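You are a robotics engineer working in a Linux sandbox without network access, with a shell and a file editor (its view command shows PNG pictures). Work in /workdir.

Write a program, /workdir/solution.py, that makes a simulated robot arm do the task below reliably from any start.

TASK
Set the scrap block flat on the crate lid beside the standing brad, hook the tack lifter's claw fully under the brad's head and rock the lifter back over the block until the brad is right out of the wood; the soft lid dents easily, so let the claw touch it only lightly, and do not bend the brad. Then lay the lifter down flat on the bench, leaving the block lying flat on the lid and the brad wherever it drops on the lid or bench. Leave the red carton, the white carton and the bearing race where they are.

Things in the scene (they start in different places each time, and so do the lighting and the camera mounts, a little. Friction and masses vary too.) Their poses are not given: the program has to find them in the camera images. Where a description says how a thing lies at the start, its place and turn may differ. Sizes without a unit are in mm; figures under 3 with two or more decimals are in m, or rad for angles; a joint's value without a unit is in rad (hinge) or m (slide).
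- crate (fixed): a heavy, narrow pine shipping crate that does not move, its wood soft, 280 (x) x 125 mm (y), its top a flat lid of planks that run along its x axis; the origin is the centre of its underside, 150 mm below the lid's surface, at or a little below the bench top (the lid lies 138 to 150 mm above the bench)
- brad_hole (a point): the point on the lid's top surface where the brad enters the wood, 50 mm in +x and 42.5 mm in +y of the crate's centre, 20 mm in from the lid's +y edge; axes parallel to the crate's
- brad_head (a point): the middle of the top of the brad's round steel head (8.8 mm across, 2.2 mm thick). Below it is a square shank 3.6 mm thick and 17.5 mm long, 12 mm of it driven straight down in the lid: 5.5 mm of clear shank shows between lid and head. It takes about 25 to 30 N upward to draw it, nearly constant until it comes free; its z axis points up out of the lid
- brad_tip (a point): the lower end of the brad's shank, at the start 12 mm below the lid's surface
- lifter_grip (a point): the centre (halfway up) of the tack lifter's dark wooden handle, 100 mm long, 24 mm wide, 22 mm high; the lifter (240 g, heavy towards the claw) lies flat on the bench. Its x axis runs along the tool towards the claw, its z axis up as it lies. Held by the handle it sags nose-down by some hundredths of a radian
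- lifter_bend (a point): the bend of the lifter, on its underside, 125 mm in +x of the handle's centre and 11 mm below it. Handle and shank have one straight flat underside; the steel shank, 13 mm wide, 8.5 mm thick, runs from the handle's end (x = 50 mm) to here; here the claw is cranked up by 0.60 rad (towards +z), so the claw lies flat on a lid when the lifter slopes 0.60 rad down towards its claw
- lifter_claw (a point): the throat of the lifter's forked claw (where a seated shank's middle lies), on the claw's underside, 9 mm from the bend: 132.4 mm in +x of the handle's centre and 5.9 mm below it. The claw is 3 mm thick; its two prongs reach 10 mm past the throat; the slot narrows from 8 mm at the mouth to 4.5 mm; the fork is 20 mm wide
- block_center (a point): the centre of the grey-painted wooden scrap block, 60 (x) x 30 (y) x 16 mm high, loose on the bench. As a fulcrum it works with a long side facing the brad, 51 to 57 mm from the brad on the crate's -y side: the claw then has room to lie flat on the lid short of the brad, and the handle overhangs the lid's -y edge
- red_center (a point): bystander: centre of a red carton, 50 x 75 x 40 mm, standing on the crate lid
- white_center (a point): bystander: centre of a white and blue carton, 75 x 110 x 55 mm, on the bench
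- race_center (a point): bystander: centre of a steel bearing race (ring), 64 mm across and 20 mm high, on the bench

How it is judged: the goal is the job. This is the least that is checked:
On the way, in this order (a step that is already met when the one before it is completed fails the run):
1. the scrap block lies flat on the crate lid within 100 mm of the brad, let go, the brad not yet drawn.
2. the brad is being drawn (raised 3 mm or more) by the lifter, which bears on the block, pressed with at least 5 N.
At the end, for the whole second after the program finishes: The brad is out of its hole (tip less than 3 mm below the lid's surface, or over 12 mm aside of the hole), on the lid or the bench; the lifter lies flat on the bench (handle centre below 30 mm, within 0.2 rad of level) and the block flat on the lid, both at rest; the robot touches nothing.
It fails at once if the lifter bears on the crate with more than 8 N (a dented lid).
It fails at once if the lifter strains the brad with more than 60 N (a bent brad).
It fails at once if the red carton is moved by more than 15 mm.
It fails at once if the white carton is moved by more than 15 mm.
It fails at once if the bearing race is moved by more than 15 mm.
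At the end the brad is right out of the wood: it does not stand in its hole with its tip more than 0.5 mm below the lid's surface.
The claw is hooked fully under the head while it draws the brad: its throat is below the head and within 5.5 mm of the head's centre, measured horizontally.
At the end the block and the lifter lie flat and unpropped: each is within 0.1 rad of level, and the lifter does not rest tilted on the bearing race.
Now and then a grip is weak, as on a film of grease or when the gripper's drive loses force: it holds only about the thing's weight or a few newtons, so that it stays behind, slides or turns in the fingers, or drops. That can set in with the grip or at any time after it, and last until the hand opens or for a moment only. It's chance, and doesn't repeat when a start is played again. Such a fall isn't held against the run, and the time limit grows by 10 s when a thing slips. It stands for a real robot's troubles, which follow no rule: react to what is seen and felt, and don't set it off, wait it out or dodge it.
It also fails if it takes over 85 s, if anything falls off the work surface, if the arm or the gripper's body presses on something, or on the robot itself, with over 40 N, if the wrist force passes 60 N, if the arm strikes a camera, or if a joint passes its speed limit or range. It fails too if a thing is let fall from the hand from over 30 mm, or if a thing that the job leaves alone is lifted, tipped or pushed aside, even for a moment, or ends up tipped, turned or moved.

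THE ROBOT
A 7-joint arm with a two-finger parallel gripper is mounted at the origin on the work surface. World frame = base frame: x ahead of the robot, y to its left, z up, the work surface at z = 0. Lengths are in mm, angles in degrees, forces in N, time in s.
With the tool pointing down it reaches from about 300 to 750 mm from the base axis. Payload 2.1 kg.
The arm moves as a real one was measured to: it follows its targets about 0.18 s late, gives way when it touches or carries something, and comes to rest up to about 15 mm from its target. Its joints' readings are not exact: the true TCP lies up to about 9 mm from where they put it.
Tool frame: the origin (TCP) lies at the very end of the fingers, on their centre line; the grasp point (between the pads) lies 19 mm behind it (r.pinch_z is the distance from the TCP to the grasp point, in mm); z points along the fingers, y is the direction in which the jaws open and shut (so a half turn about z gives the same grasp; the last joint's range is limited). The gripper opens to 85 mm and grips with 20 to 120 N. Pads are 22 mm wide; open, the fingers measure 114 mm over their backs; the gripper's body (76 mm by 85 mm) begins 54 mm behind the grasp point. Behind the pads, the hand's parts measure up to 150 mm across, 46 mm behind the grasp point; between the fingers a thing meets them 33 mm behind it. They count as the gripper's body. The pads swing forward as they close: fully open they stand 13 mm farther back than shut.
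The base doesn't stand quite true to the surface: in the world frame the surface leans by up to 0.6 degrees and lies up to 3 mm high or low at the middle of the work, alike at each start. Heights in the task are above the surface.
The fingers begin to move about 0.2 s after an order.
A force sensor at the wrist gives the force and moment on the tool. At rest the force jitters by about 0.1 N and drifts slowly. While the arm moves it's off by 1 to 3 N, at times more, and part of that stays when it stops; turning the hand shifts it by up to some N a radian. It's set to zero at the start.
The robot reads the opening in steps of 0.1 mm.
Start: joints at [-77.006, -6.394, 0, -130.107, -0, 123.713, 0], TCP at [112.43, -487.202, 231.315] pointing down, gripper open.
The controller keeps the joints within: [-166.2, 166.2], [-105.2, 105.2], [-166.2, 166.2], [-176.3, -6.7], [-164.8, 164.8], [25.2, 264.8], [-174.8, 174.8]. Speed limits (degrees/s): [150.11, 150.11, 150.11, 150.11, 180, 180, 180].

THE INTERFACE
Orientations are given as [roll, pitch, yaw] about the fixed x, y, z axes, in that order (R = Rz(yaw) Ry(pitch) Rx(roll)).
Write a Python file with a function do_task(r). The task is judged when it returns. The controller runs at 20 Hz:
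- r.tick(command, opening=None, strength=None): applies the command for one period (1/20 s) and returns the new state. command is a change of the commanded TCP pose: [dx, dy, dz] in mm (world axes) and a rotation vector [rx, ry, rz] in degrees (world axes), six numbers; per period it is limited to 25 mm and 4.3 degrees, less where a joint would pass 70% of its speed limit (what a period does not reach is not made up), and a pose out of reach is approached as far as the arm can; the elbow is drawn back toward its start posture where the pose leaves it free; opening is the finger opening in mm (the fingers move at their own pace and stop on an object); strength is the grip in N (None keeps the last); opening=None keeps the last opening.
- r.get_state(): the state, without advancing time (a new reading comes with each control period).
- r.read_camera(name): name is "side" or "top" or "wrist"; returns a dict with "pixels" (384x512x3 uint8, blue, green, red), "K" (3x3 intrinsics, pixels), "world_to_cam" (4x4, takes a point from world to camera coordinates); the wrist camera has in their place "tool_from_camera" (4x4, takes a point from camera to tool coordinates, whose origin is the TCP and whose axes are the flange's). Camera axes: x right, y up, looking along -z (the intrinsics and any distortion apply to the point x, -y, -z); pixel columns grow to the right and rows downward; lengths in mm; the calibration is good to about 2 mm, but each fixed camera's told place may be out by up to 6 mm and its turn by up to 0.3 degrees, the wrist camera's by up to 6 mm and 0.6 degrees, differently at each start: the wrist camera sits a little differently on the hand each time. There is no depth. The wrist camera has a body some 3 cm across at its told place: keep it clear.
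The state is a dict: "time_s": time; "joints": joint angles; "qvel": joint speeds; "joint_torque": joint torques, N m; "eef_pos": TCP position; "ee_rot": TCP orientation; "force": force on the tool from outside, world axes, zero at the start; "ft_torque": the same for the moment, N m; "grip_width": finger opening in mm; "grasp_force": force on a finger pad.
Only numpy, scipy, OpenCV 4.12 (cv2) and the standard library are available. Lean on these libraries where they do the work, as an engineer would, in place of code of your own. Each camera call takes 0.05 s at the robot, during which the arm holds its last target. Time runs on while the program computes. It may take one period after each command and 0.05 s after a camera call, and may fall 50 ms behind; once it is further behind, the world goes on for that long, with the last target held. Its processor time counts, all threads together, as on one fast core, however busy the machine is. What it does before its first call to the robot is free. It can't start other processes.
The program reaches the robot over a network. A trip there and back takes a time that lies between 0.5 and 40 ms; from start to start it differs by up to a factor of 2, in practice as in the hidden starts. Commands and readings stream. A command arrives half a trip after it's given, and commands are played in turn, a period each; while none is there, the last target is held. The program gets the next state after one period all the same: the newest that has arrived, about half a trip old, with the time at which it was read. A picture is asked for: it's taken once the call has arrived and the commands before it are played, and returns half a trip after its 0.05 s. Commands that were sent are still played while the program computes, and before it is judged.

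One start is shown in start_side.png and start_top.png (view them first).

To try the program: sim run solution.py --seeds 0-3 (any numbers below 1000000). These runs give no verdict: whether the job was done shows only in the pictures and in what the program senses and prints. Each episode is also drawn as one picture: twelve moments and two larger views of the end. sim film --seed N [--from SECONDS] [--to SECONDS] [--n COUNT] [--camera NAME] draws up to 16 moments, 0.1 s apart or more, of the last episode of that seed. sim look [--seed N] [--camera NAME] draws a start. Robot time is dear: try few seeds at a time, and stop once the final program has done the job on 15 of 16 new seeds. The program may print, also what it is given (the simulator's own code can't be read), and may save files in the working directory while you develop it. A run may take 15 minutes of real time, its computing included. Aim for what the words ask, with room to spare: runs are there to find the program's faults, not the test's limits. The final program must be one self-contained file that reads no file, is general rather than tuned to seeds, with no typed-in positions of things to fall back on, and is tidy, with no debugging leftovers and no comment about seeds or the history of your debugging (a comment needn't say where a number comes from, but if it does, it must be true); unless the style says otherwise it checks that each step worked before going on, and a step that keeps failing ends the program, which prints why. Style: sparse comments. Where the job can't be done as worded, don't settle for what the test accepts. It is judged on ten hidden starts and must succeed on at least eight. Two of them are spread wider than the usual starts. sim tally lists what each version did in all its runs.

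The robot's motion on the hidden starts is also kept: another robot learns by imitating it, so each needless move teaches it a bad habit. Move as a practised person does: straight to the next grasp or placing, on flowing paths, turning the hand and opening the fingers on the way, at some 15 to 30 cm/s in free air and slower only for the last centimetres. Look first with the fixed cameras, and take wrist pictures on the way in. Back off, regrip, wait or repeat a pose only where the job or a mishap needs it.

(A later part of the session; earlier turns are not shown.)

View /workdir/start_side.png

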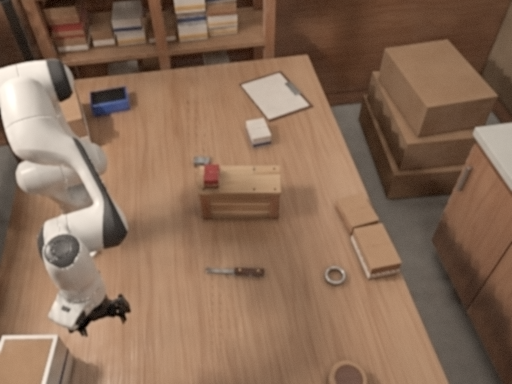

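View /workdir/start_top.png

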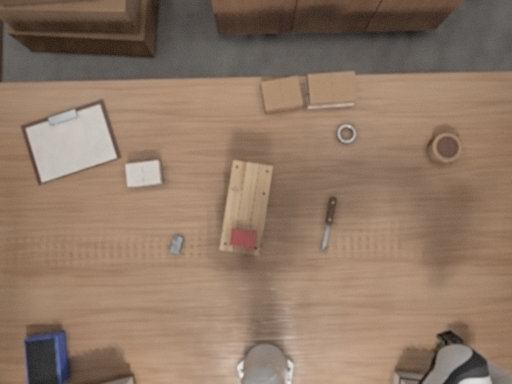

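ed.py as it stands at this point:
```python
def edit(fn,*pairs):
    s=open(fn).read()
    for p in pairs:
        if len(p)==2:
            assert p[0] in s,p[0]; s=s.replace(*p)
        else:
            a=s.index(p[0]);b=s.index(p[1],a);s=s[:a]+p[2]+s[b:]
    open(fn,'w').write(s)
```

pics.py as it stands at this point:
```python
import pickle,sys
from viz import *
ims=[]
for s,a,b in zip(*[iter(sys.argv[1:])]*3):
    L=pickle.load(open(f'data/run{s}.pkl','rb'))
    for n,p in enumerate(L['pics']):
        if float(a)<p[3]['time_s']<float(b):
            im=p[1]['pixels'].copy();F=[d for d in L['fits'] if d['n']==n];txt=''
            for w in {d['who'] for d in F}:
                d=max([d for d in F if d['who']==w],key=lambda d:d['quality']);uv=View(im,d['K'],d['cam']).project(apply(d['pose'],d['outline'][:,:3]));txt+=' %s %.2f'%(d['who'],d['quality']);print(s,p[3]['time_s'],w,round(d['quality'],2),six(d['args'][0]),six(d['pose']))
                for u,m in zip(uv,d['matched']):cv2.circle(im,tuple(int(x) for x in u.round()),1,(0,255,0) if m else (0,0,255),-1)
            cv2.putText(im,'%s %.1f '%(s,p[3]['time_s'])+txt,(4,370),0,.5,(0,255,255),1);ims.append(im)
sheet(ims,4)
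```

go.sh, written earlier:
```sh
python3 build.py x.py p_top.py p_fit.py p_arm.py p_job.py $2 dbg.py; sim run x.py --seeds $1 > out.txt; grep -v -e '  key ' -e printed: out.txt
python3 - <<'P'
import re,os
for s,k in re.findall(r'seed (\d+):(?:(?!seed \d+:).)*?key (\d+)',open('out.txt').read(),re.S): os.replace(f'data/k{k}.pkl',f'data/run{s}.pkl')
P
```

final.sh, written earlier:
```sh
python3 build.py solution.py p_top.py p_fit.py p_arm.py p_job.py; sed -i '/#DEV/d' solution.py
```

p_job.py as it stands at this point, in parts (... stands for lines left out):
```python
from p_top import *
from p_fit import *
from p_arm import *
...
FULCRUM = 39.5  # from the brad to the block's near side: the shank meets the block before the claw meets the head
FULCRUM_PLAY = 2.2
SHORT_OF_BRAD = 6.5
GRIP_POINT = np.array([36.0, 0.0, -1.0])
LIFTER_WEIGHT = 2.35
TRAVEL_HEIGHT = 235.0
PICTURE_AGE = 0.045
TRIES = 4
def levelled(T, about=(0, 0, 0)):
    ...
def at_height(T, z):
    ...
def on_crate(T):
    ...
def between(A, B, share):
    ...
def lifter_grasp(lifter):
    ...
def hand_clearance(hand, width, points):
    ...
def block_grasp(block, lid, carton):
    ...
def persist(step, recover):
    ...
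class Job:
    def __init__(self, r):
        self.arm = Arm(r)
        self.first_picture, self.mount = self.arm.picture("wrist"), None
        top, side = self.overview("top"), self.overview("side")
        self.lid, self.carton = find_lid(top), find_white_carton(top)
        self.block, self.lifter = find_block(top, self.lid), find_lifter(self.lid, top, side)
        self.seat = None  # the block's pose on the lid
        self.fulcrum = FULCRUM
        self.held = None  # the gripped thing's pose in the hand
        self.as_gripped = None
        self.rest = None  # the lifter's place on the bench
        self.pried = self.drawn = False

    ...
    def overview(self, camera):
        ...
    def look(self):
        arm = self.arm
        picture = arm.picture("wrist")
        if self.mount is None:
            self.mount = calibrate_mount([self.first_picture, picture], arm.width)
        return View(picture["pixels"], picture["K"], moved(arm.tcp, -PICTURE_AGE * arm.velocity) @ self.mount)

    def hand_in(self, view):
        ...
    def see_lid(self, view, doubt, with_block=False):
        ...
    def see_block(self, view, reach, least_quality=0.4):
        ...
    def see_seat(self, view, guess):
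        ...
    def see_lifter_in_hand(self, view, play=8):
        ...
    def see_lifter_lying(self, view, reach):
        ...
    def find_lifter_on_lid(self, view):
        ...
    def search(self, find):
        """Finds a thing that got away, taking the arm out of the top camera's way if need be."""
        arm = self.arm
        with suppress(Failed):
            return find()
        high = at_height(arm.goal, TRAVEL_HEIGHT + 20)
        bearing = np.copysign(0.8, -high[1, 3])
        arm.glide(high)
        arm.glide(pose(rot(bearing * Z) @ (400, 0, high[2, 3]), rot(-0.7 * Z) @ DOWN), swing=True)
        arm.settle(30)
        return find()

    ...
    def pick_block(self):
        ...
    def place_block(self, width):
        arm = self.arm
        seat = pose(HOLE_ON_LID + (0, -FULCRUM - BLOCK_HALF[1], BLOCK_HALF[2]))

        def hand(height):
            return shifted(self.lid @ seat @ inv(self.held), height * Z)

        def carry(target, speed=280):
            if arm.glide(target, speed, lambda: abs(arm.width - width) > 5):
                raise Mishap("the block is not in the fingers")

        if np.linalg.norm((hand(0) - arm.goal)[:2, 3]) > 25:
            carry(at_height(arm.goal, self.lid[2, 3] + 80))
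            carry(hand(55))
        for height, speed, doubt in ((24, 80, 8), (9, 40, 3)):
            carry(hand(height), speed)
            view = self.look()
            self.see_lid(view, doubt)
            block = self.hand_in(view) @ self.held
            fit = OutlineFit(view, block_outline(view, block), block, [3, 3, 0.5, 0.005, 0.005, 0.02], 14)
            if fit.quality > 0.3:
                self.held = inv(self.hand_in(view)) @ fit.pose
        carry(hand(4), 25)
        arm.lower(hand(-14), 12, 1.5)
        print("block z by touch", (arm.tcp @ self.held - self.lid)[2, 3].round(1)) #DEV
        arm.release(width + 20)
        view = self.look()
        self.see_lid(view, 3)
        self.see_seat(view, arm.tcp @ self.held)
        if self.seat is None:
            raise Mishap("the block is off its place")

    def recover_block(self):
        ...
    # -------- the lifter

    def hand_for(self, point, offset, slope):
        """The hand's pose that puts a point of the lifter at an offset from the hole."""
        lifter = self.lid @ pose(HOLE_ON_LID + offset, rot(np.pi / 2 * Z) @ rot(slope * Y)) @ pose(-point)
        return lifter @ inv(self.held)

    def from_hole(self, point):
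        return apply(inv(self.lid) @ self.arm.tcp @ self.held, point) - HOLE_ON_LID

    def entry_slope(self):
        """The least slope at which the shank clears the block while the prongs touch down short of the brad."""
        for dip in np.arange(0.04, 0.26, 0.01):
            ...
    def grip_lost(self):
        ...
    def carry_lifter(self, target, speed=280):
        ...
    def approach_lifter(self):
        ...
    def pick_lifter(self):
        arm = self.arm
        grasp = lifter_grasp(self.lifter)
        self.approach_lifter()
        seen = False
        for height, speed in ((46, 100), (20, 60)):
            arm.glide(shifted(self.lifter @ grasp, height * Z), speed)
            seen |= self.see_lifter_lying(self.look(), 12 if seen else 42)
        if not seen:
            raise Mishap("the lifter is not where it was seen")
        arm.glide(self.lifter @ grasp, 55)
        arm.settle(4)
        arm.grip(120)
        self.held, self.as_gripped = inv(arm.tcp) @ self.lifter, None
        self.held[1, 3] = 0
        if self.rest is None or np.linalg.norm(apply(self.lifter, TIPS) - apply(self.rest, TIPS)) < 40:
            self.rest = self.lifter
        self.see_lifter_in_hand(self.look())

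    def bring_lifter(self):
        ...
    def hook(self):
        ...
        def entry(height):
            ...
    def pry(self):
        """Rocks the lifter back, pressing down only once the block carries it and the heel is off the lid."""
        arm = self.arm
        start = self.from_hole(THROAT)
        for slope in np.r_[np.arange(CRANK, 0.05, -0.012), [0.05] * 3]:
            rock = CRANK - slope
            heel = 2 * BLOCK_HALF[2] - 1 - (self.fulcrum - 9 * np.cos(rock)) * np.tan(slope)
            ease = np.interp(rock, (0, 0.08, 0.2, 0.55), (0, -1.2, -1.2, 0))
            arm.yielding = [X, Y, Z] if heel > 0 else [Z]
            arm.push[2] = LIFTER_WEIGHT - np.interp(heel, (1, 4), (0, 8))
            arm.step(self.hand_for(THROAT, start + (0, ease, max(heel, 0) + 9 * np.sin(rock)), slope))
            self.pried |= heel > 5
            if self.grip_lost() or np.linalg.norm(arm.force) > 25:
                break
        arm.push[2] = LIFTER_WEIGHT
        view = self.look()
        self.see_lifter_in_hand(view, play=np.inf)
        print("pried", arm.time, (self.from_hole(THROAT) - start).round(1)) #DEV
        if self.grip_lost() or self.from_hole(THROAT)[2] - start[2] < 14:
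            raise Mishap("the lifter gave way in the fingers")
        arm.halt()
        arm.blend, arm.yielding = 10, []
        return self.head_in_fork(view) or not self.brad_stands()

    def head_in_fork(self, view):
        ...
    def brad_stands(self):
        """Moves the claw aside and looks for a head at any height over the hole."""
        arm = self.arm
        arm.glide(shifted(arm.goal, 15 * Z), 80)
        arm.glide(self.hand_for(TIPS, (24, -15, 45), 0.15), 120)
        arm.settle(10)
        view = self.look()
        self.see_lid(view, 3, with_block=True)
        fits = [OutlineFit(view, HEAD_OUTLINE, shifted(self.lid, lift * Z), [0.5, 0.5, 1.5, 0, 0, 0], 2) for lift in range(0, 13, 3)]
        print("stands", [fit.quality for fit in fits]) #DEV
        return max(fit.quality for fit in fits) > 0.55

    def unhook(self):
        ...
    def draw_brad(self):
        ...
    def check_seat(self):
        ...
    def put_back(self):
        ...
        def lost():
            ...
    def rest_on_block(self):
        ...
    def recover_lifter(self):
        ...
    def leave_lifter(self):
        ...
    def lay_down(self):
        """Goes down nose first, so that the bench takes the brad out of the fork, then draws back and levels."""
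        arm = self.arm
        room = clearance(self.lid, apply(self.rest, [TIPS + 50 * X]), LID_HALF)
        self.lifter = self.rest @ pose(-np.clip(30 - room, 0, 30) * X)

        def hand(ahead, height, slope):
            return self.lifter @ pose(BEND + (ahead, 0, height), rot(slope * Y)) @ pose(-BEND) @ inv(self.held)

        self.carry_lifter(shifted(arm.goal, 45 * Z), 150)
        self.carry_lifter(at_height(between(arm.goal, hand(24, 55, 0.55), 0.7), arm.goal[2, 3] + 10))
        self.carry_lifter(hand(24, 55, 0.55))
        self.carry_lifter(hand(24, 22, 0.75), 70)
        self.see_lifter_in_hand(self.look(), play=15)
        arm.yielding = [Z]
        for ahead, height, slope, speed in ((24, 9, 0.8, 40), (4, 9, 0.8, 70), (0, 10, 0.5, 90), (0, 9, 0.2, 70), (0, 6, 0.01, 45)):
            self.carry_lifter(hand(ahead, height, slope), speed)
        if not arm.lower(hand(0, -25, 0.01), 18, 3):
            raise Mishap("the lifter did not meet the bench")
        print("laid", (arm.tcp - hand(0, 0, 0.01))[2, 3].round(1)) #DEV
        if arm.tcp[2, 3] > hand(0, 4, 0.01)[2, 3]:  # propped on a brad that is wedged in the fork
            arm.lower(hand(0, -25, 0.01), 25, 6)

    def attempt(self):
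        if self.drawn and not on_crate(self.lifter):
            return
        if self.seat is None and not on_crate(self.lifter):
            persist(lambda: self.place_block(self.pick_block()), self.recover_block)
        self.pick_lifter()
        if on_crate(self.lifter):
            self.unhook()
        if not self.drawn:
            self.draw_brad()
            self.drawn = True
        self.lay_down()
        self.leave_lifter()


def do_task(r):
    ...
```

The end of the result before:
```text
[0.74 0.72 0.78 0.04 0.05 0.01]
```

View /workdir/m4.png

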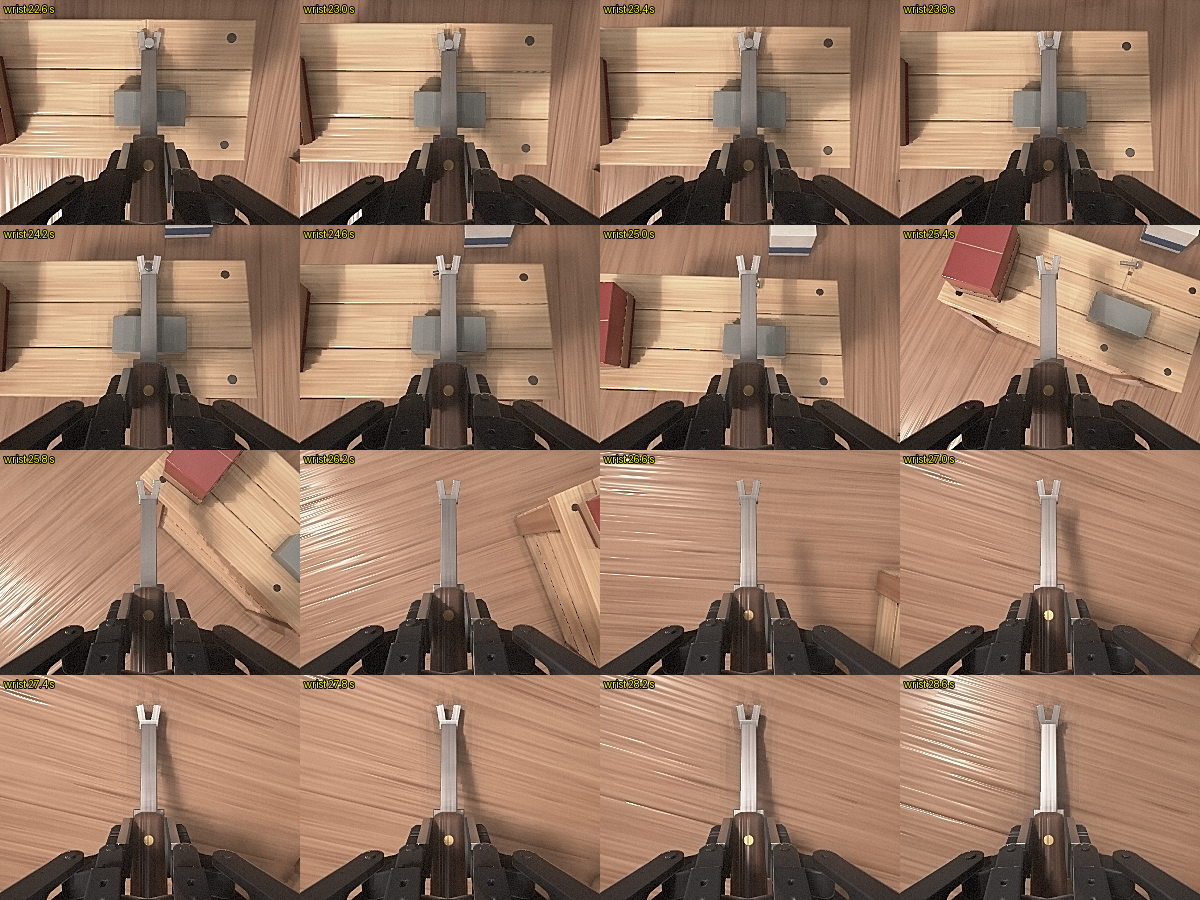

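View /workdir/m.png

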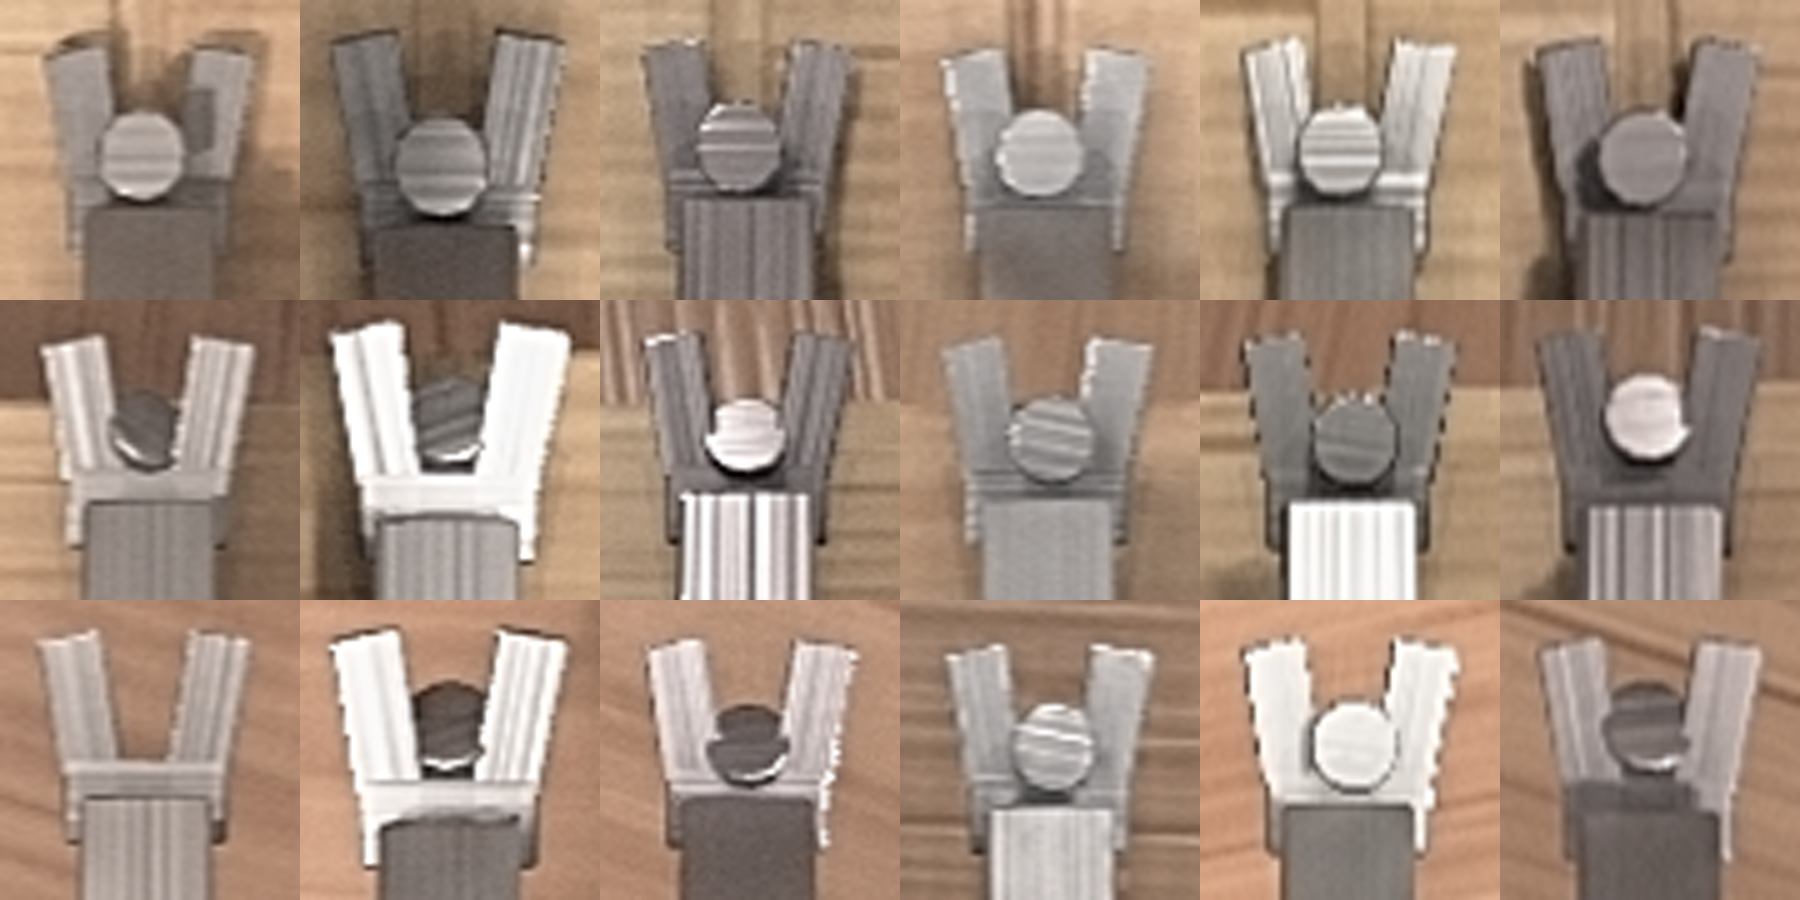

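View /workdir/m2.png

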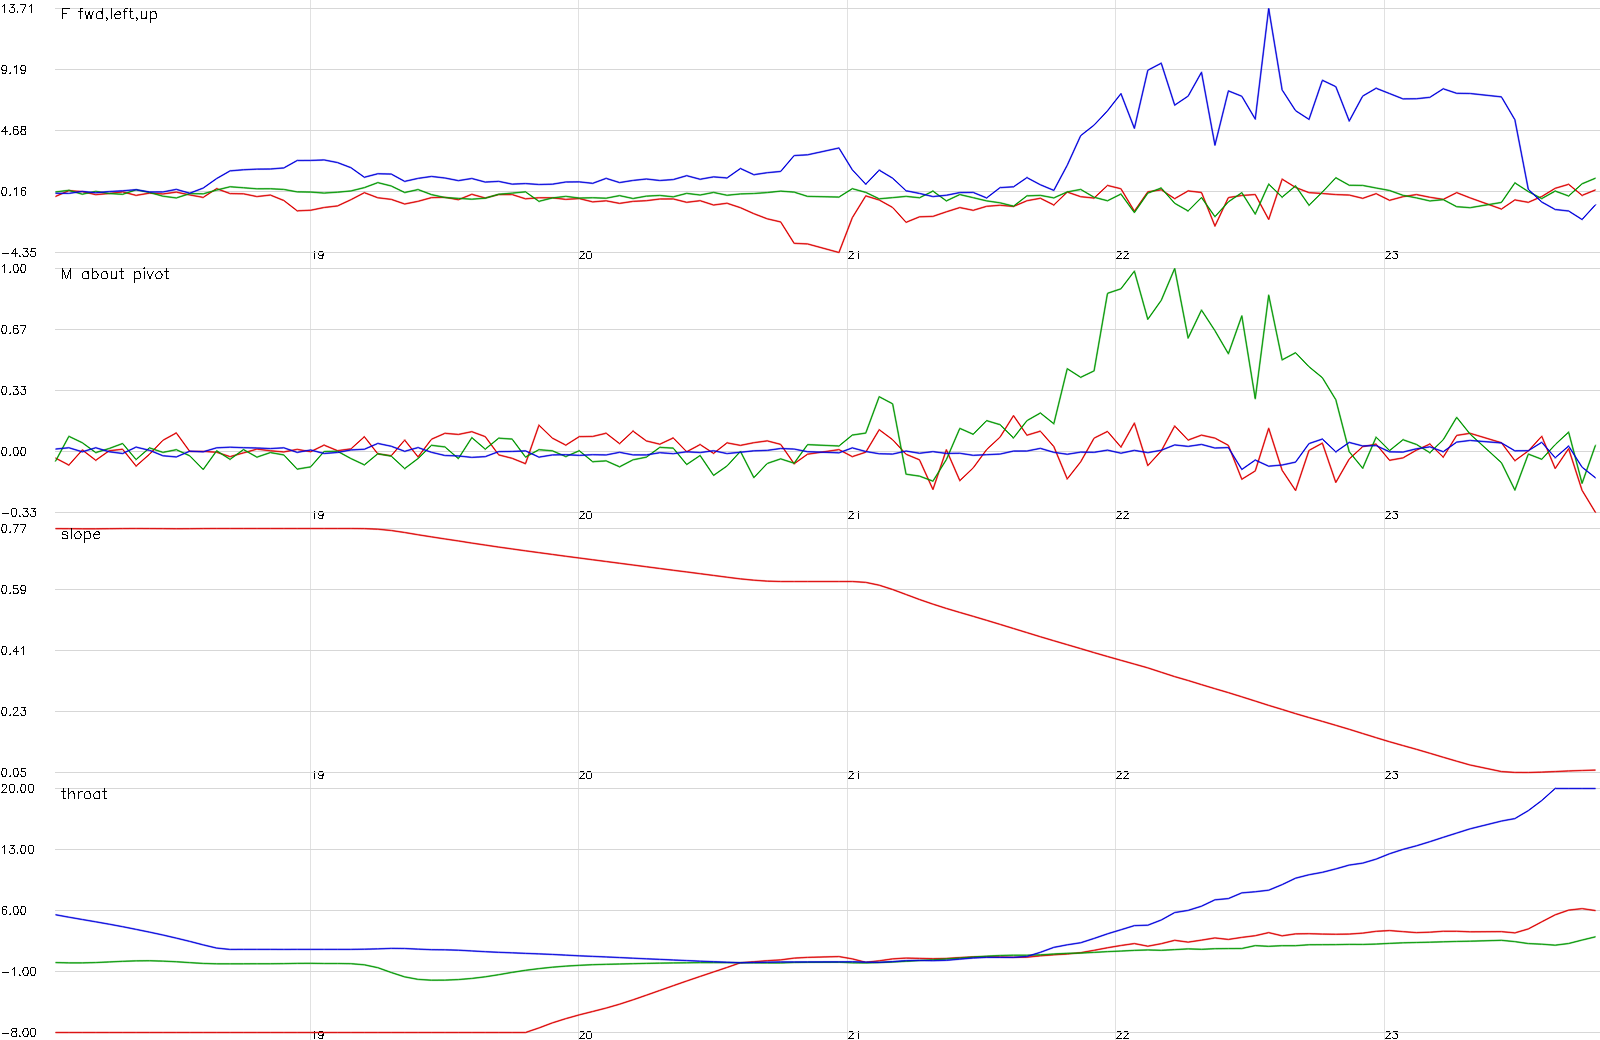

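```bash
cd /workdir; python3 - <<'E'
from ed import edit
edit('p_job.py',("        return self.head_in_fork(view) or not self.brad_stands()\n",'''        return self.brad_is_out(view)

    def brad_is_out(self, view):
        """Sets off for the bench and looks at the hole as soon as the claw has uncovered it."""
        arm = self.arm
        over_hole = apply(self.lid, [HOLE_ON_LID + HEAD_TOP * Z, HOLE_ON_LID + (0, HEAD_RADIUS, 20)])

        def uncovered():
            now = View(view.pixels, view.K, arm.tcp @ self.mount)
            claw = now.project(apply(arm.tcp @ self.held, THROAT))
            return now.shows(over_hole) and np.all(abs(now.project(over_hole) - claw)[:, 0] > 32)

        self.carry_lifter(shifted(arm.goal, 45 * Z), 150)
        self.drawn = self.head_in_fork(view)
        if arm.glide(at_height(between(arm.goal, self.over_rest(24, 55, 0.55), 0.3), arm.goal[2, 3] + 5), until=uncovered):
            return not self.head_over_hole(self.look())
        return self.drawn or not self.brad_stands()
'''.replace("self.drawn","in_fork")),
("        view = self.look()\n        self.see_lid(view, 3, with_block=True)\n","        return self.head_over_hole(self.look())\n\n    def head_over_hole(self, view):\n        self.see_lid(view, 4, with_block=True)\n"),
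("Moves the claw aside and looks for a head at any height over the hole.","Moves the claw aside to see the hole."),
("    def from_hole",'''    def over_rest(self, ahead, height, slope):
        """The hand's pose that puts the lifter's bend ahead of and above its place on the bench."""
        return self.rest @ pose(BEND + (ahead, 0, height), rot(slope * Y)) @ pose(-BEND) @ inv(self.held)

    def from_hole'''),
("            self.rest = self.lifter\n","""            room = clearance(self.lid, apply(self.lifter, [TIPS + 50 * X]), LID_HALF)
            self.rest = self.lifter @ pose(-np.clip(30 - room, 0, 30) * X)
"""),
("        arm = self.arm\n        room = clearance","        self.carry_lifter(hand(24, 55, 0.55))","""        arm, hand = self.arm, self.over_rest
        self.lifter = self.rest
        if arm.goal[2, 3] < self.lid[2, 3] + 65:
            self.carry_lifter(at_height(arm.goal, self.lid[2, 3] + 75), 150)
        self.carry_lifter(at_height(between(arm.goal, hand(24, 55, 0.55), 0.6), arm.goal[2, 3] + 5))
"""))
E
for s in 111 112; do bash go.sh $s | grep -v held; done; python3 pics.py 111 24 27 112 23.3 26.5
```

View /workdir/m.png

```text
seed 111: ran (47.54 s, 0.82 s of it while the program computed)
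  peaks (forces smoothed over 0.04 s; joint_speed as a share of its limit): {'wrist_N': 8.96, 'joint_speed': 0.43}
    Mishap: the block is not in the fingers
    block z by touch 7.8
    seat -0.8 39.2 -0.009 0.69
    Mishap: the lifter shifted in the fingers
    touch 35.3417 [ 0.2 -6.6 -0.8]
    seated 37.5583 14.5 [ 0.6 -0.  -1. ] [ 0.   0.  -3.1] [-0.2 -1.5  0.9]
    pried 40.0167 [-2.5  2.4 16. ]
    slot 0.12 0.39
    stands [np.float64(0.15625), np.float64(0.15625), np.float64(0.15625), np.float64(0.15625), np.float64(0.0)]
    laid 0.4
    The brad is out and the lifter lies on the bench
seed 111 drawn, picture: /workdir/pics/film_87_111.png
1 run
seed 112: ran (31.35 s, 0.41 s of it while the program computed)
  peaks (forces smoothed over 0.04 s; joint_speed as a share of its limit): {'wrist_N': 7.54, 'joint_speed': 0.43}
    block z by touch 9.0
    seat -0.7 39.8 -0.011 0.83
    touch 18.9917 [ 0.3 -6.6  0.2]
    seated 21.2 14.5 [-0.1  0.4  0.5] [ 0.  0. -1.] [-0.5 -1.3  1.8]
    pried 23.6667 [-1.1  1.4 15.9]
    slot 0.12 0.41
    laid 0.1
    The brad is out and the lifter lies on the bench
seed 112 drawn, picture: /workdir/pics/film_88_112.png
1 run
112 23.6667 see_lifter_in_hand 0.61 [609.27 -38.2  183.76   0.     3.64  76.65] [608.97 -38.16 183.49  -0.03   3.23  76.38]
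112 25.9833 see_lifter_in_hand 0.85 [ 601.41 -294.41  133.7    -0.51   33.11  162.18] [ 601.23 -294.37  134.02   -0.41   33.92  162.19]
```

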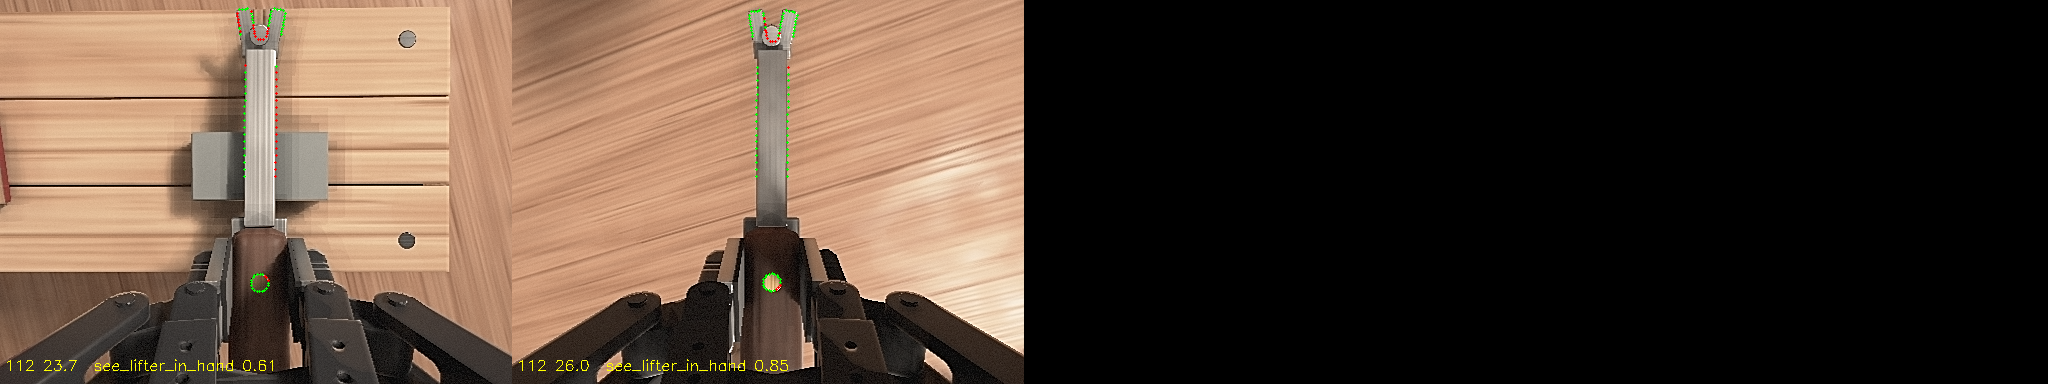

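```bash
cd /workdir; python3 - <<'E'
import pickle
L=pickle.load(open('data/run111.pkl','rb'))
print([(round(x[0]['time_s'],1),round(x[0]['grip_width'],1),round(x[0]['grasp_force'])) for x in L['t'][::4] if x[5]==0 and x[0]['time_s']<28])
E
python3 pics.py 111 21 25 111 39 43; bash final.sh; awk 'length>125{print FILENAME": "FNR": "$0}' solution.py; wc -l solution.py; sed -n '1,/the job$/p' solution.py | sed -n '/outlines in wrist/,$p'
```

View /workdir/m.png

```text
[(5.8, 74.1, 0), (6.0, 62.3, 0), (6.2, 58.7, 45), (6.4, 59.9, 1), (10.1, 74.1, 0), (10.3, 69.3, 0), (10.5, 58.7, 44), (10.7, 58.7, 44), (10.9, 58.7, 44), (11.1, 58.7, 44), (11.3, 58.7, 44), (11.5, 58.7, 44), (11.7, 58.7, 45), (11.9, 58.7, 45), (12.1, 58.7, 45), (12.3, 58.7, 45), (12.5, 58.7, 45), (12.7, 58.7, 45), (12.9, 58.7, 45), (13.1, 58.7, 45), (13.3, 58.7, 45), (13.5, 58.7, 45), (13.7, 58.7, 45), (14.0, 58.7, 45), (14.2, 58.7, 45), (14.4, 58.7, 45), (14.6, 58.7, 45), (14.8, 58.7, 45), (18.9, 48.0, 0), (19.1, 43.3, 0), (19.3, 21.1, 119), (19.6, 21.1, 119), (19.8, 20.3, 122), (20.0, 20.3, 121), (20.2, 20.3, 121), (20.4, 20.3, 121), (20.6, 20.3, 121), (20.8, 20.3, 121), (21.0, 20.3, 121), (21.2, 20.3, 121), (21.4, 20.3, 121), (21.6, 20.3, 121), (21.8, 20.3, 121), (22.0, 20.3, 121), (22.2, 20.3, 121), (22.4, 20.3, 121), (22.6, 20.3, 121), (22.8, 20.3, 121), (23.0, 20.3, 121), (23.2, 20.3, 121), (23.4, 20.3, 121), (23.6, 20.3, 121), (23.8, 20.3, 121), (24.0, 20.3, 121), (24.2, 20.3, 121), (24.4, 20.3, 121), (24.6, 20.3, 121), (24.8, 20.3, 121), (25.0, 20.3, 121), (25.2, 20.3, 121), (25.4, 20.3, 121), (25.6, 20.3, 121), (25.8, 20.3, 121), (26.0, 20.3, 121), (26.2, 20.3, 121), (26.4, 20.3, 121), (26.6, 20.3, 121), (26.8, 20.3, 121), (27.0, 20.3, 121), (27.2, 20.3, 121), (27.4, 20.3, 121)]
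111 21.8833 see_lifter_in_hand 0.74 [621.71 -33.46 295.85  -0.27  38.26 110.67] [621.75 -33.63 300.62   0.07  44.46 111.04]
111 40.0167 see_lifter_in_hand 0.82 [642.28 -16.71 179.35   0.07   3.71  95.7 ] [642.05 -16.52 179.04   0.14   3.17  95.65]
111 40.7333 head_over_hole 0.16 [582.58  62.97 150.36   0.     0.     5.96] [582.57  63.56 152.85   0.     0.     5.96]
111 40.7333 see_lid 0.52 [585.57  65.27 151.06   0.     0.     5.61] [582.58  62.97 150.39  -0.     0.03   5.96]
111 42.5667 see_lifter_in_hand 0.65 [ 463.5  -215.89  136.74   -0.21   33.47 -162.75] [ 463.08 -215.69  136.98   -0.18   34.11 -162.68]
solution.py: 281:     pad = np.array([(-10.2, 2.8, -13.3), (-10.2, 0.7, -13.3), (-9.2, 0, -13.3), (8.3, 0, -13.3), (10.3, 0, -16), (10.3, 0, -34)])
solution.py: 518:             done = min(count, done + 1 / np.clip(self.speed_share(here, difference(at((done + 1) / count), here)) / 0.42, 1, 5))
solution.py: 625:     for turn, width, lean, preference in ((-np.pi / 2, 60, 0, 4.5), (-np.pi / 2, 60, 0.18, 3.8), (-np.pi / 2, 60, 0.35, 3), (0, 30, 0, 0)):
solution.py: 680:         fit = OutlineFit(view, outline, self.lid, [doubt, doubt, doubt / 2, 0.004, 0.004, doubt / 300], 4 * doubt, HOLE_ON_LID)
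solution.py: 707:             askew = max((OutlineFit(view, LIFTER_OUTLINE, hand @ self.held @ turn, [6, 2, 3, 0.005, 0.1, 0.03], 20, GRIP_POINT)
solution.py: 730:                 fit = OutlineFit(view, LIFTER_OUTLINE, guess @ pose(35 * X - BEND), [20, 20, 8, 0.01, 0.15, 0.05], 50, (70, 0, 0))
solution.py: 983:         fits = [OutlineFit(view, HEAD_OUTLINE, shifted(self.lid, lift * Z), [0.5, 0.5, 1.5, 0, 0, 0], 2) for lift in range(0, 13, 3)]
solution.py: 1105:         for ahead, height, slope, speed in ((24, 9, 0.8, 40), (4, 9, 0.8, 70), (0, 10, 0.5, 90), (0, 9, 0.2, 70), (0, 6, 0.01, 45)):
1133 solution.py
# ---------------------------------------------------------------- outlines in wrist pictures

GREY, GREY_OR_CONTRAST, DARK, BRIGHT, DARK_OR_SHINY = range(5)
BLOCK_BEVEL = 0.4


def edges(corners, kind, spacing=1.5):
    """Rows of point, tangent and kind along a line that has the thing on its left, as the camera sees it."""
    rows = []
    corners = np.array(corners, float)
    for a, b in zip(corners, corners[1:]):
        length = np.linalg.norm(b - a)
        count = max(1, int(length / spacing))
        rows += [np.r_[a + (b - a) * (i + 1) / (count + 1), (b - a) / length, kind] for i in range(count)]
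    return np.array(rows)


def circle(centre, radius, kind, count=20):
    angles = np.linspace(0, 2 * np.pi, count, endpoint=False)
    c, s, zero = np.cos(angles), np.sin(angles), np.zeros(count)
    return np.c_[centre + radius * np.c_[c, s, zero], -s, c, zero, zero + kind]


def on_claw(along, across):
    return BEND + along * CLAW_AXIS + across * Y + 3 * np.cross(CLAW_AXIS, Y)


FORK = [(8, -8.4), (18.3, -10.1), (19.2, -4.3), (7.2, -2.2), (7.2, 2.2), (19.2, 4.3), (18.3, 10.1), (8, 8.4)]
LIFTER_OUTLINE = np.vstack([edges([(68, -6.5, -2.5), (120, -6.5, -2.5)], GREY_OR_CONTRAST, 3),
                            edges([(120, 6.5, -2.5), (68, 6.5, -2.5)], GREY_OR_CONTRAST, 3),
                            edges([on_claw(*p) for p in FORK], GREY_OR_CONTRAST, 1.2),
                            circle((30, 0, 11.3), 3.2, BRIGHT), circle((-30, 0, 11.3), 3.2, BRIGHT)])
HEAD_OUTLINE = circle(HOLE_ON_LID + HEAD_TOP * Z, HEAD_RADIUS, GREY, 32)
NAIL_OUTLINE = np.vstack([circle(nail + 0.3 * Z, 4.0, DARK_OR_SHINY) for nail in NAILS[:3]])


def pad_outline(width):
    pad = np.array([(-10.2, 2.8, -13.3), (-10.2, 0.7, -13.3), (-9.2, 0, -13.3), (8.3, 0, -13.3), (10.3, 0, -16), (10.3, 0, -34)])
    pad[:, 1] += width / 2
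    return np.vstack([edges(line, DARK, spacing) for part, spacing in ((pad[:2], 0.2), (pad[1:], 1.0))
                      for line in (part[::-1], part * [1, -1, 1])])


def block_outline(view, block, frame=np.eye(4)):
    """The block's silhouette and the remaining edges of its top."""
    corners = (BLOCK_HALF - BLOCK_BEVEL) * np.array([(i, j, k) for i in (-1, 1) for j in (-1, 1) for k in (-1, 1)])
    hull = cv2.convexHull(view.project(apply(block, corners)).astype(np.float32), clockwise=True, returnPoints=False)
    ring = np.r_[hull[:, 0], hull[0]]
    outer = [set(pair) for pair in zip(ring, ring[1:])]
    inner = [pair for pair in ([1, 5], [5, 7], [7, 3], [3, 1]) if set(pair) not in outer]
    corners = apply(frame, corners)
    return np.vstack([edges(corners[ring], GREY, 2.5)] + [edges(corners[pair], GREY_OR_CONTRAST, 2.5) for pair in inner])


class OutlineFit:
    """Fits the pose of an outline to a picture; `spread` is the doubt in the guess, along and about its own axes."""

    def __init__(self, view, outline, guess, spread, reach, pivot=(0, 0, 0)):
        self.view, self.outline = view, outline
        colours = cv2.GaussianBlur(view.pixels.astype(np.float32), (0, 0), 0.7)
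        self.light = cv2.cvtColor(colours, cv2.COLOR_BGR2GRAY)
        self.warm = (colours[..., 2] - colours[..., 0]) / (cv2.GaussianBlur(self.light, (0, 0), 1.2) + 8)

        def posed(p):
            return guess @ pose(pivot + p[:3] * spread[:3], rot(p[3:] * spread[3:])) @ pose(-np.array(pivot))

        p = np.zeros(6)
        shift = self.search(guess, reach)
        for span in (4.0, 3.0, 2.0, 1.5):
            uv, normals = self.place(posed(p))
            found, seen = self.nearest_edges(uv + shift, normals, span)
            shift = 0

            def residuals(p):
                off = ((view.project(apply(posed(p), outline[:, :3])) - found) * normals).sum(1) * seen
                return np.r_[off / (1 + off ** 2) ** 0.25, p]

            result = least_squares(residuals, p, method="lm", ftol=1e-3, max_nfev=70)
            p = result.x
        self.pose = posed(p)
        self.matched = seen & (abs(result.fun[:-6]) < 0.9)
        self.in_view = self.inside(uv)
        self.quality = self.matched.sum() / max(self.in_view.sum(), 0.5 * len(outline))

    def inside(self, uv):
        return np.all((uv > 2) & (uv < np.array(self.light.shape[::-1]) - 3), axis=-1)

    def place(self, T):
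        uv = self.view.project(apply(T, self.outline[:, :3]))
        tangents = self.view.project(apply(T, self.outline[:, :3] + 0.1 * self.outline[:, 3:6])) - uv
        return uv, np.c_[-tangents[:, 1], tangents[:, 0]] / (np.linalg.norm(tangents, axis=1, keepdims=True) + 1e-9)

    def response(self, uv, normals):
        def both_sides(image):
            return [cv2.remap(image, (uv + s * normals[:, None]).astype(np.float32), None, cv2.INTER_LINEAR,
                              borderMode=cv2.BORDER_REPLICATE) for s in (1, -1)]

        outer, inner = both_sides(self.light)
        brighter = (outer - inner) / (outer + inner + 60)
        grey = np.subtract(*both_sides(self.warm)) * (1 + 8 * abs(brighter))
        by_kind = [grey, grey + 0.6 * abs(brighter), brighter, -brighter, np.maximum(brighter, 0.25 * grey)]
        return np.choose(self.outline[:, 6:].astype(int), by_kind)

    def search(self, T, reach):
        """The shift of each outline point, in pixels, for the best coarse match."""
        uv, normals = (a.astype(np.float32) for a in self.place(T))
        shifts = np.mgrid[-reach:reach + 1:2, -reach:reach + 1:2].reshape(2, -1).T.astype(np.float32)
        matches = []
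        for zoom in (-0.025, 0.0, 0.025):
            stretch = zoom * (uv - uv.mean(0))
            score = np.clip(self.response((uv + stretch)[:, None] + shifts, 2 * normals), -0.1, 0.3).sum(0)
            matches.append((score.max(), stretch + shifts[score.argmax()]))
        return max(matches, key=lambda match: match[0])[1]

    def nearest_edges(self, uv, normals, span):
        offsets = np.arange(-span, span + 0.01, 0.125)
        response = self.response(uv[:, None] + offsets[:, None] * normals[:, None], normals)
        best = offsets[gaussian_filter1d(response, 3, axis=1).argmax(1)]
        return uv + best[:, None] * normals, (response.max(1) > 0.05) & (abs(best) < span) & self.inside(uv)


def calibrate_mount(pictures, width):
    """The wrist camera's true pose on the hand, from where it sees the open pads against several backgrounds."""
    told = np.array(pictures[0]["tool_from_camera"])
    view = View(np.max([picture["pixels"] for picture in pictures], 0), pictures[0]["K"], told)
    fit = OutlineFit(view, pad_outline(width), pose(), [3, 3, 3, 0.004, 0.004, 0.004], 26, told[:3, 3])
    if fit.quality < 0.4:
        raise Failed("the wrist camera does not see the fingers")
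    return inv(fit.pose) @ told


# ---------------------------------------------------------------- the arm

JOINT_SPRING = np.diag([40.0, 30, 50, 25, 35, 25, 10])
JOINT_DAMPER = np.diag([5.0, 6.5, 5.5, 6, 3.6, 2.5, 1.3])
FLANGE_SPRING = np.diag([400.0] * 3 + [13.0] * 3)
FLANGE_DAMPER = np.diag([37.0] * 3 + [1.7] * 3)
FLANGE_INERTIA = np.diag([6.0] * 3 + [0.05] * 3)
FRICTION = np.array([0.75, 1.15, 0.6, 1.2, 0.92, 0.43, 0.45])
JOINT_SPEEDS = np.radians([150] * 4 + [180] * 3)
FLANGE_TO_TCP = 173.4
FRICTION_SHARE = 0.8
BREAKAWAY_SPEED = 0.009
GAIN_P, GAIN_I, GAIN_D = 0.3, 4.0, 0.05
METRES = np.array([1e-3] * 3 + [1.0] * 3)
DOWN = rot(np.pi * X)


def coordinates(T):
    """Position, roll, pitch and yaw of a tool pose, the yaw taken within the last joint's half turns."""
    angles = Rotation.from_matrix(T[:3, :3] @ DOWN).as_euler("xyz")
    bearing = np.arctan2(T[1, 3], T[0, 3])
    angles[2] = bearing + (angles[2] - bearing + np.pi) % (2 * np.pi) - np.pi
    return np.r_[T[:3, 3], angles]


def tool_pose(c):
    return pose(c[:3], Rotation.from_euler("xyz", c[3:]).as_matrix() @ DOWN)


def pseudo_inverse(jacobian):
    J = jacobian * METRES[:, None]
    return J.T @ np.linalg.inv(J @ J.T + 1e-4 * np.eye(6)) * METRES


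class Arm:
    """Follows a smoothed stream of goals, making up for the arm's lag, joint friction and give."""

    def __init__(self, r):
        self.r = r
        self.read(r.get_state())
        self.command = self.tcp
        self.goals = [coordinates(self.tcp)] * 12
        self.path = [self.tcp] * 6
        self.blend = 10  # periods over which the goals are smoothed
        self.trim = np.zeros(6)
        self.rub = np.zeros(7)
        self.push = np.zeros(6)  # force and moment to exert
        self.yielding = []  # axes along which the arm acts as a plain spring
        self.opening, self.strength = 85.0, 60.0
        self.interrupted, self.missed, self.last_tick = False, 0, self.time
        self.free_force = self.force
        self.slack = 0.0

    def read(self, state):
        self.state = state
        self.tcp, self.jacobian = kinematics(np.radians(state["joints"]))
        self.velocity = self.jacobian @ np.radians(state["qvel"])
        self.force, self.moment = np.array(state["force"]), np.array(state["ft_torque"])
        self.width, self.time = state["grip_width"], state["time_s"]

    @property
    def goal(self):
        return tool_pose(self.goals[-1])

    def error(self):
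        """Where the hand should be by now, given the delay, less where it is."""
        return difference(moved(self.path[-4], 0.3 * difference(self.path[-5], self.path[-4])), self.tcp)

    def picture(self, camera):
        picture = self.r.read_camera(camera)
        self.read(self.r.get_state())
        self.interrupted = True
        return picture

    def step(self, goal=None):
        if self.interrupted:
            self.read(self.r.get_state())
            self.missed, self.interrupted = min(2, round((self.time - self.last_tick) / DT)), False
        self.goals = self.goals[1:] + [self.goals[-1] if goal is None else coordinates(goal)]
        smooth = np.average(self.goals[-self.blend:], 0, np.hanning(self.blend + 2)[1:-1] ** 0.5)
        self.path = self.path[1:] + [tool_pose(smooth)]
        if self.missed:
            self.missed -= 1
            return
        change = difference(moved(self.path[-2], self.lead()), self.command)
        change /= max(1, np.linalg.norm(change[:3]) / 24, np.linalg.norm(change[3:]) / np.radians(4.2),
                      self.speed_share(self.command, change) / 0.6)
        self.command = moved(self.command, change)
        self.read(self.r.tick(np.r_[change[:3], np.degrees(change[3:])], self.opening, self.strength))
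        self.last_tick = self.time
        self.slack = self.slack + DT if self.state["grasp_force"] < 0.35 * self.strength else 0.0

    def speed_share(self, start, change):
        """The largest share of a joint's speed limit that a change of pose takes if made in one period."""
        q = np.radians(self.state["joints"])
        for _ in range(4):
            T, J = kinematics(q)
            to_joints = pseudo_inverse(J)
            q = q + np.clip(to_joints @ difference(start, T), -0.4, 0.4)
        return (abs(to_joints @ change) / JOINT_SPEEDS).max() / DT

    def lead(self):
        """How far the command has to stand off the path for the arm to follow it."""
        J = self.jacobian * METRES[:, None]
        flange = J.copy()
        flange[:3] -= np.cross(J[3:].T, self.tcp[:3, 2]).T * FLANGE_TO_TCP / 1000
        to_joints = pseudo_inverse(self.jacobian)
        ahead, behind = difference(self.path[-1], self.path[-2]) / DT, difference(self.path[-2], self.path[-3]) / DT
        speed, acceleration = to_joints @ (ahead + behind) / 2, to_joints @ (ahead - behind) / DT
        error = self.error()
        slip = difference(self.path[-4], self.path[-5]) / DT * 0.8 + difference(self.path[-3], self.path[-4]) / DT * 0.2
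        slip -= self.velocity
        free = error + DT * slip
        for axis in self.yielding:
            free[:3] -= axis * (axis @ free[:3])
        self.rub += 0.55 * (np.tanh((speed + 3 * to_joints @ free) / BREAKAWAY_SPEED) - self.rub)
        torque = ((JOINT_DAMPER + flange.T @ FLANGE_DAMPER @ flange) @ speed + FRICTION_SHARE * FRICTION * self.rub
                  + flange.T @ FLANGE_INERTIA @ flange @ acceleration + J.T @ self.push)
        unit = np.array([1.0] * 3 + [0.004] * 3)
        gain = GAIN_I * DT / (1 + np.linalg.norm(ahead[:3]) / 100)
        self.trim = np.clip(self.trim + gain * np.clip(free, -3 * unit, 3 * unit), -20 * unit, 20 * unit)
        give = J @ np.linalg.solve(JOINT_SPRING + flange.T @ FLANGE_SPRING @ flange, torque) / METRES
        return give + self.trim + GAIN_P * error + GAIN_D * slip

    def glide(self, target, speed=280.0, until=None, swing=False):
        """Runs the goal on to the target, straight or swinging round the base; True if `until` ended it."""
        a, b = self.goals[-1].copy(), coordinates(target)
        length = np.linalg.norm(b[:3] - a[:3])
        if swing:
            for c in (a, b):
                c[:2] = np.hypot(*c[:2]), np.arctan2(c[1], c[0])
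            length = np.linalg.norm((b - a)[:3] * [1, (a[0] + b[0]) / 2, 1])
        count = max(1, round(max(length / speed, np.linalg.norm(b[3:] - a[3:]) / 1.05) / DT))

        def at(share):
            c = a + (b - a) * share
            if swing:
                c[:2] = c[0] * np.cos(c[1]), c[0] * np.sin(c[1])
            return tool_pose(c)

        done = 0.0
        while done < count:
            here = at(done / count)
            done = min(count, done + 1 / np.clip(self.speed_share(here, difference(at((done + 1) / count), here)) / 0.42, 1, 5))
            self.step(at(done / count))
            if np.linalg.norm(self.force) > 25:
                self.halt()
                raise Mishap("the hand ran into something")
            if until and until():
                return True
        return False

    def settle(self, tolerance=1.0, until=None):
        for i in range(self.blend + 12):
            off = difference(self.goal, self.tcp)
            if np.linalg.norm(off * [1, 1, 1, 60, 60, 60]) < tolerance or (until and until()):
                return
            self.step()

    def halt(self):
        self.goals = [coordinates(self.tcp)] * len(self.goals)
        self.path = [self.tcp] * len(self.path)

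    def lower(self, target, speed, force, unless=lambda: False):
        """Glides down until something holds the hand up; False if nothing does."""
        readings = [self.force] * 2

        def held_up():
            readings.append(self.force)
            self.free_force = np.median(readings[-24:max(3, len(readings) - 4)], 0)
            excess = min(readings[-1][2], readings[-2][2]) - self.free_force[2]
            return excess > (force if self.velocity[2] > -0.5 * speed else 2 * force)

        self.yielding = [Z]
        touched = self.glide(target, speed, lambda: held_up() or unless())
        self.yielding = []
        self.halt()
        return touched and not unless()

    def grip(self, strength):
        self.opening, self.strength, self.yielding = 0.0, strength, [self.tcp[:3, 1]]
        for i in range(30):
            before = self.width
            self.step()
            if i > 5 and abs(self.width - before) < 0.5:
                break
        self.yielding = []

    def release(self, opening):
        self.opening = opening
        for _ in range(25):
            self.step()
            if self.width > opening - 4:
                break


# ---------------------------------------------------------------- the job
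```

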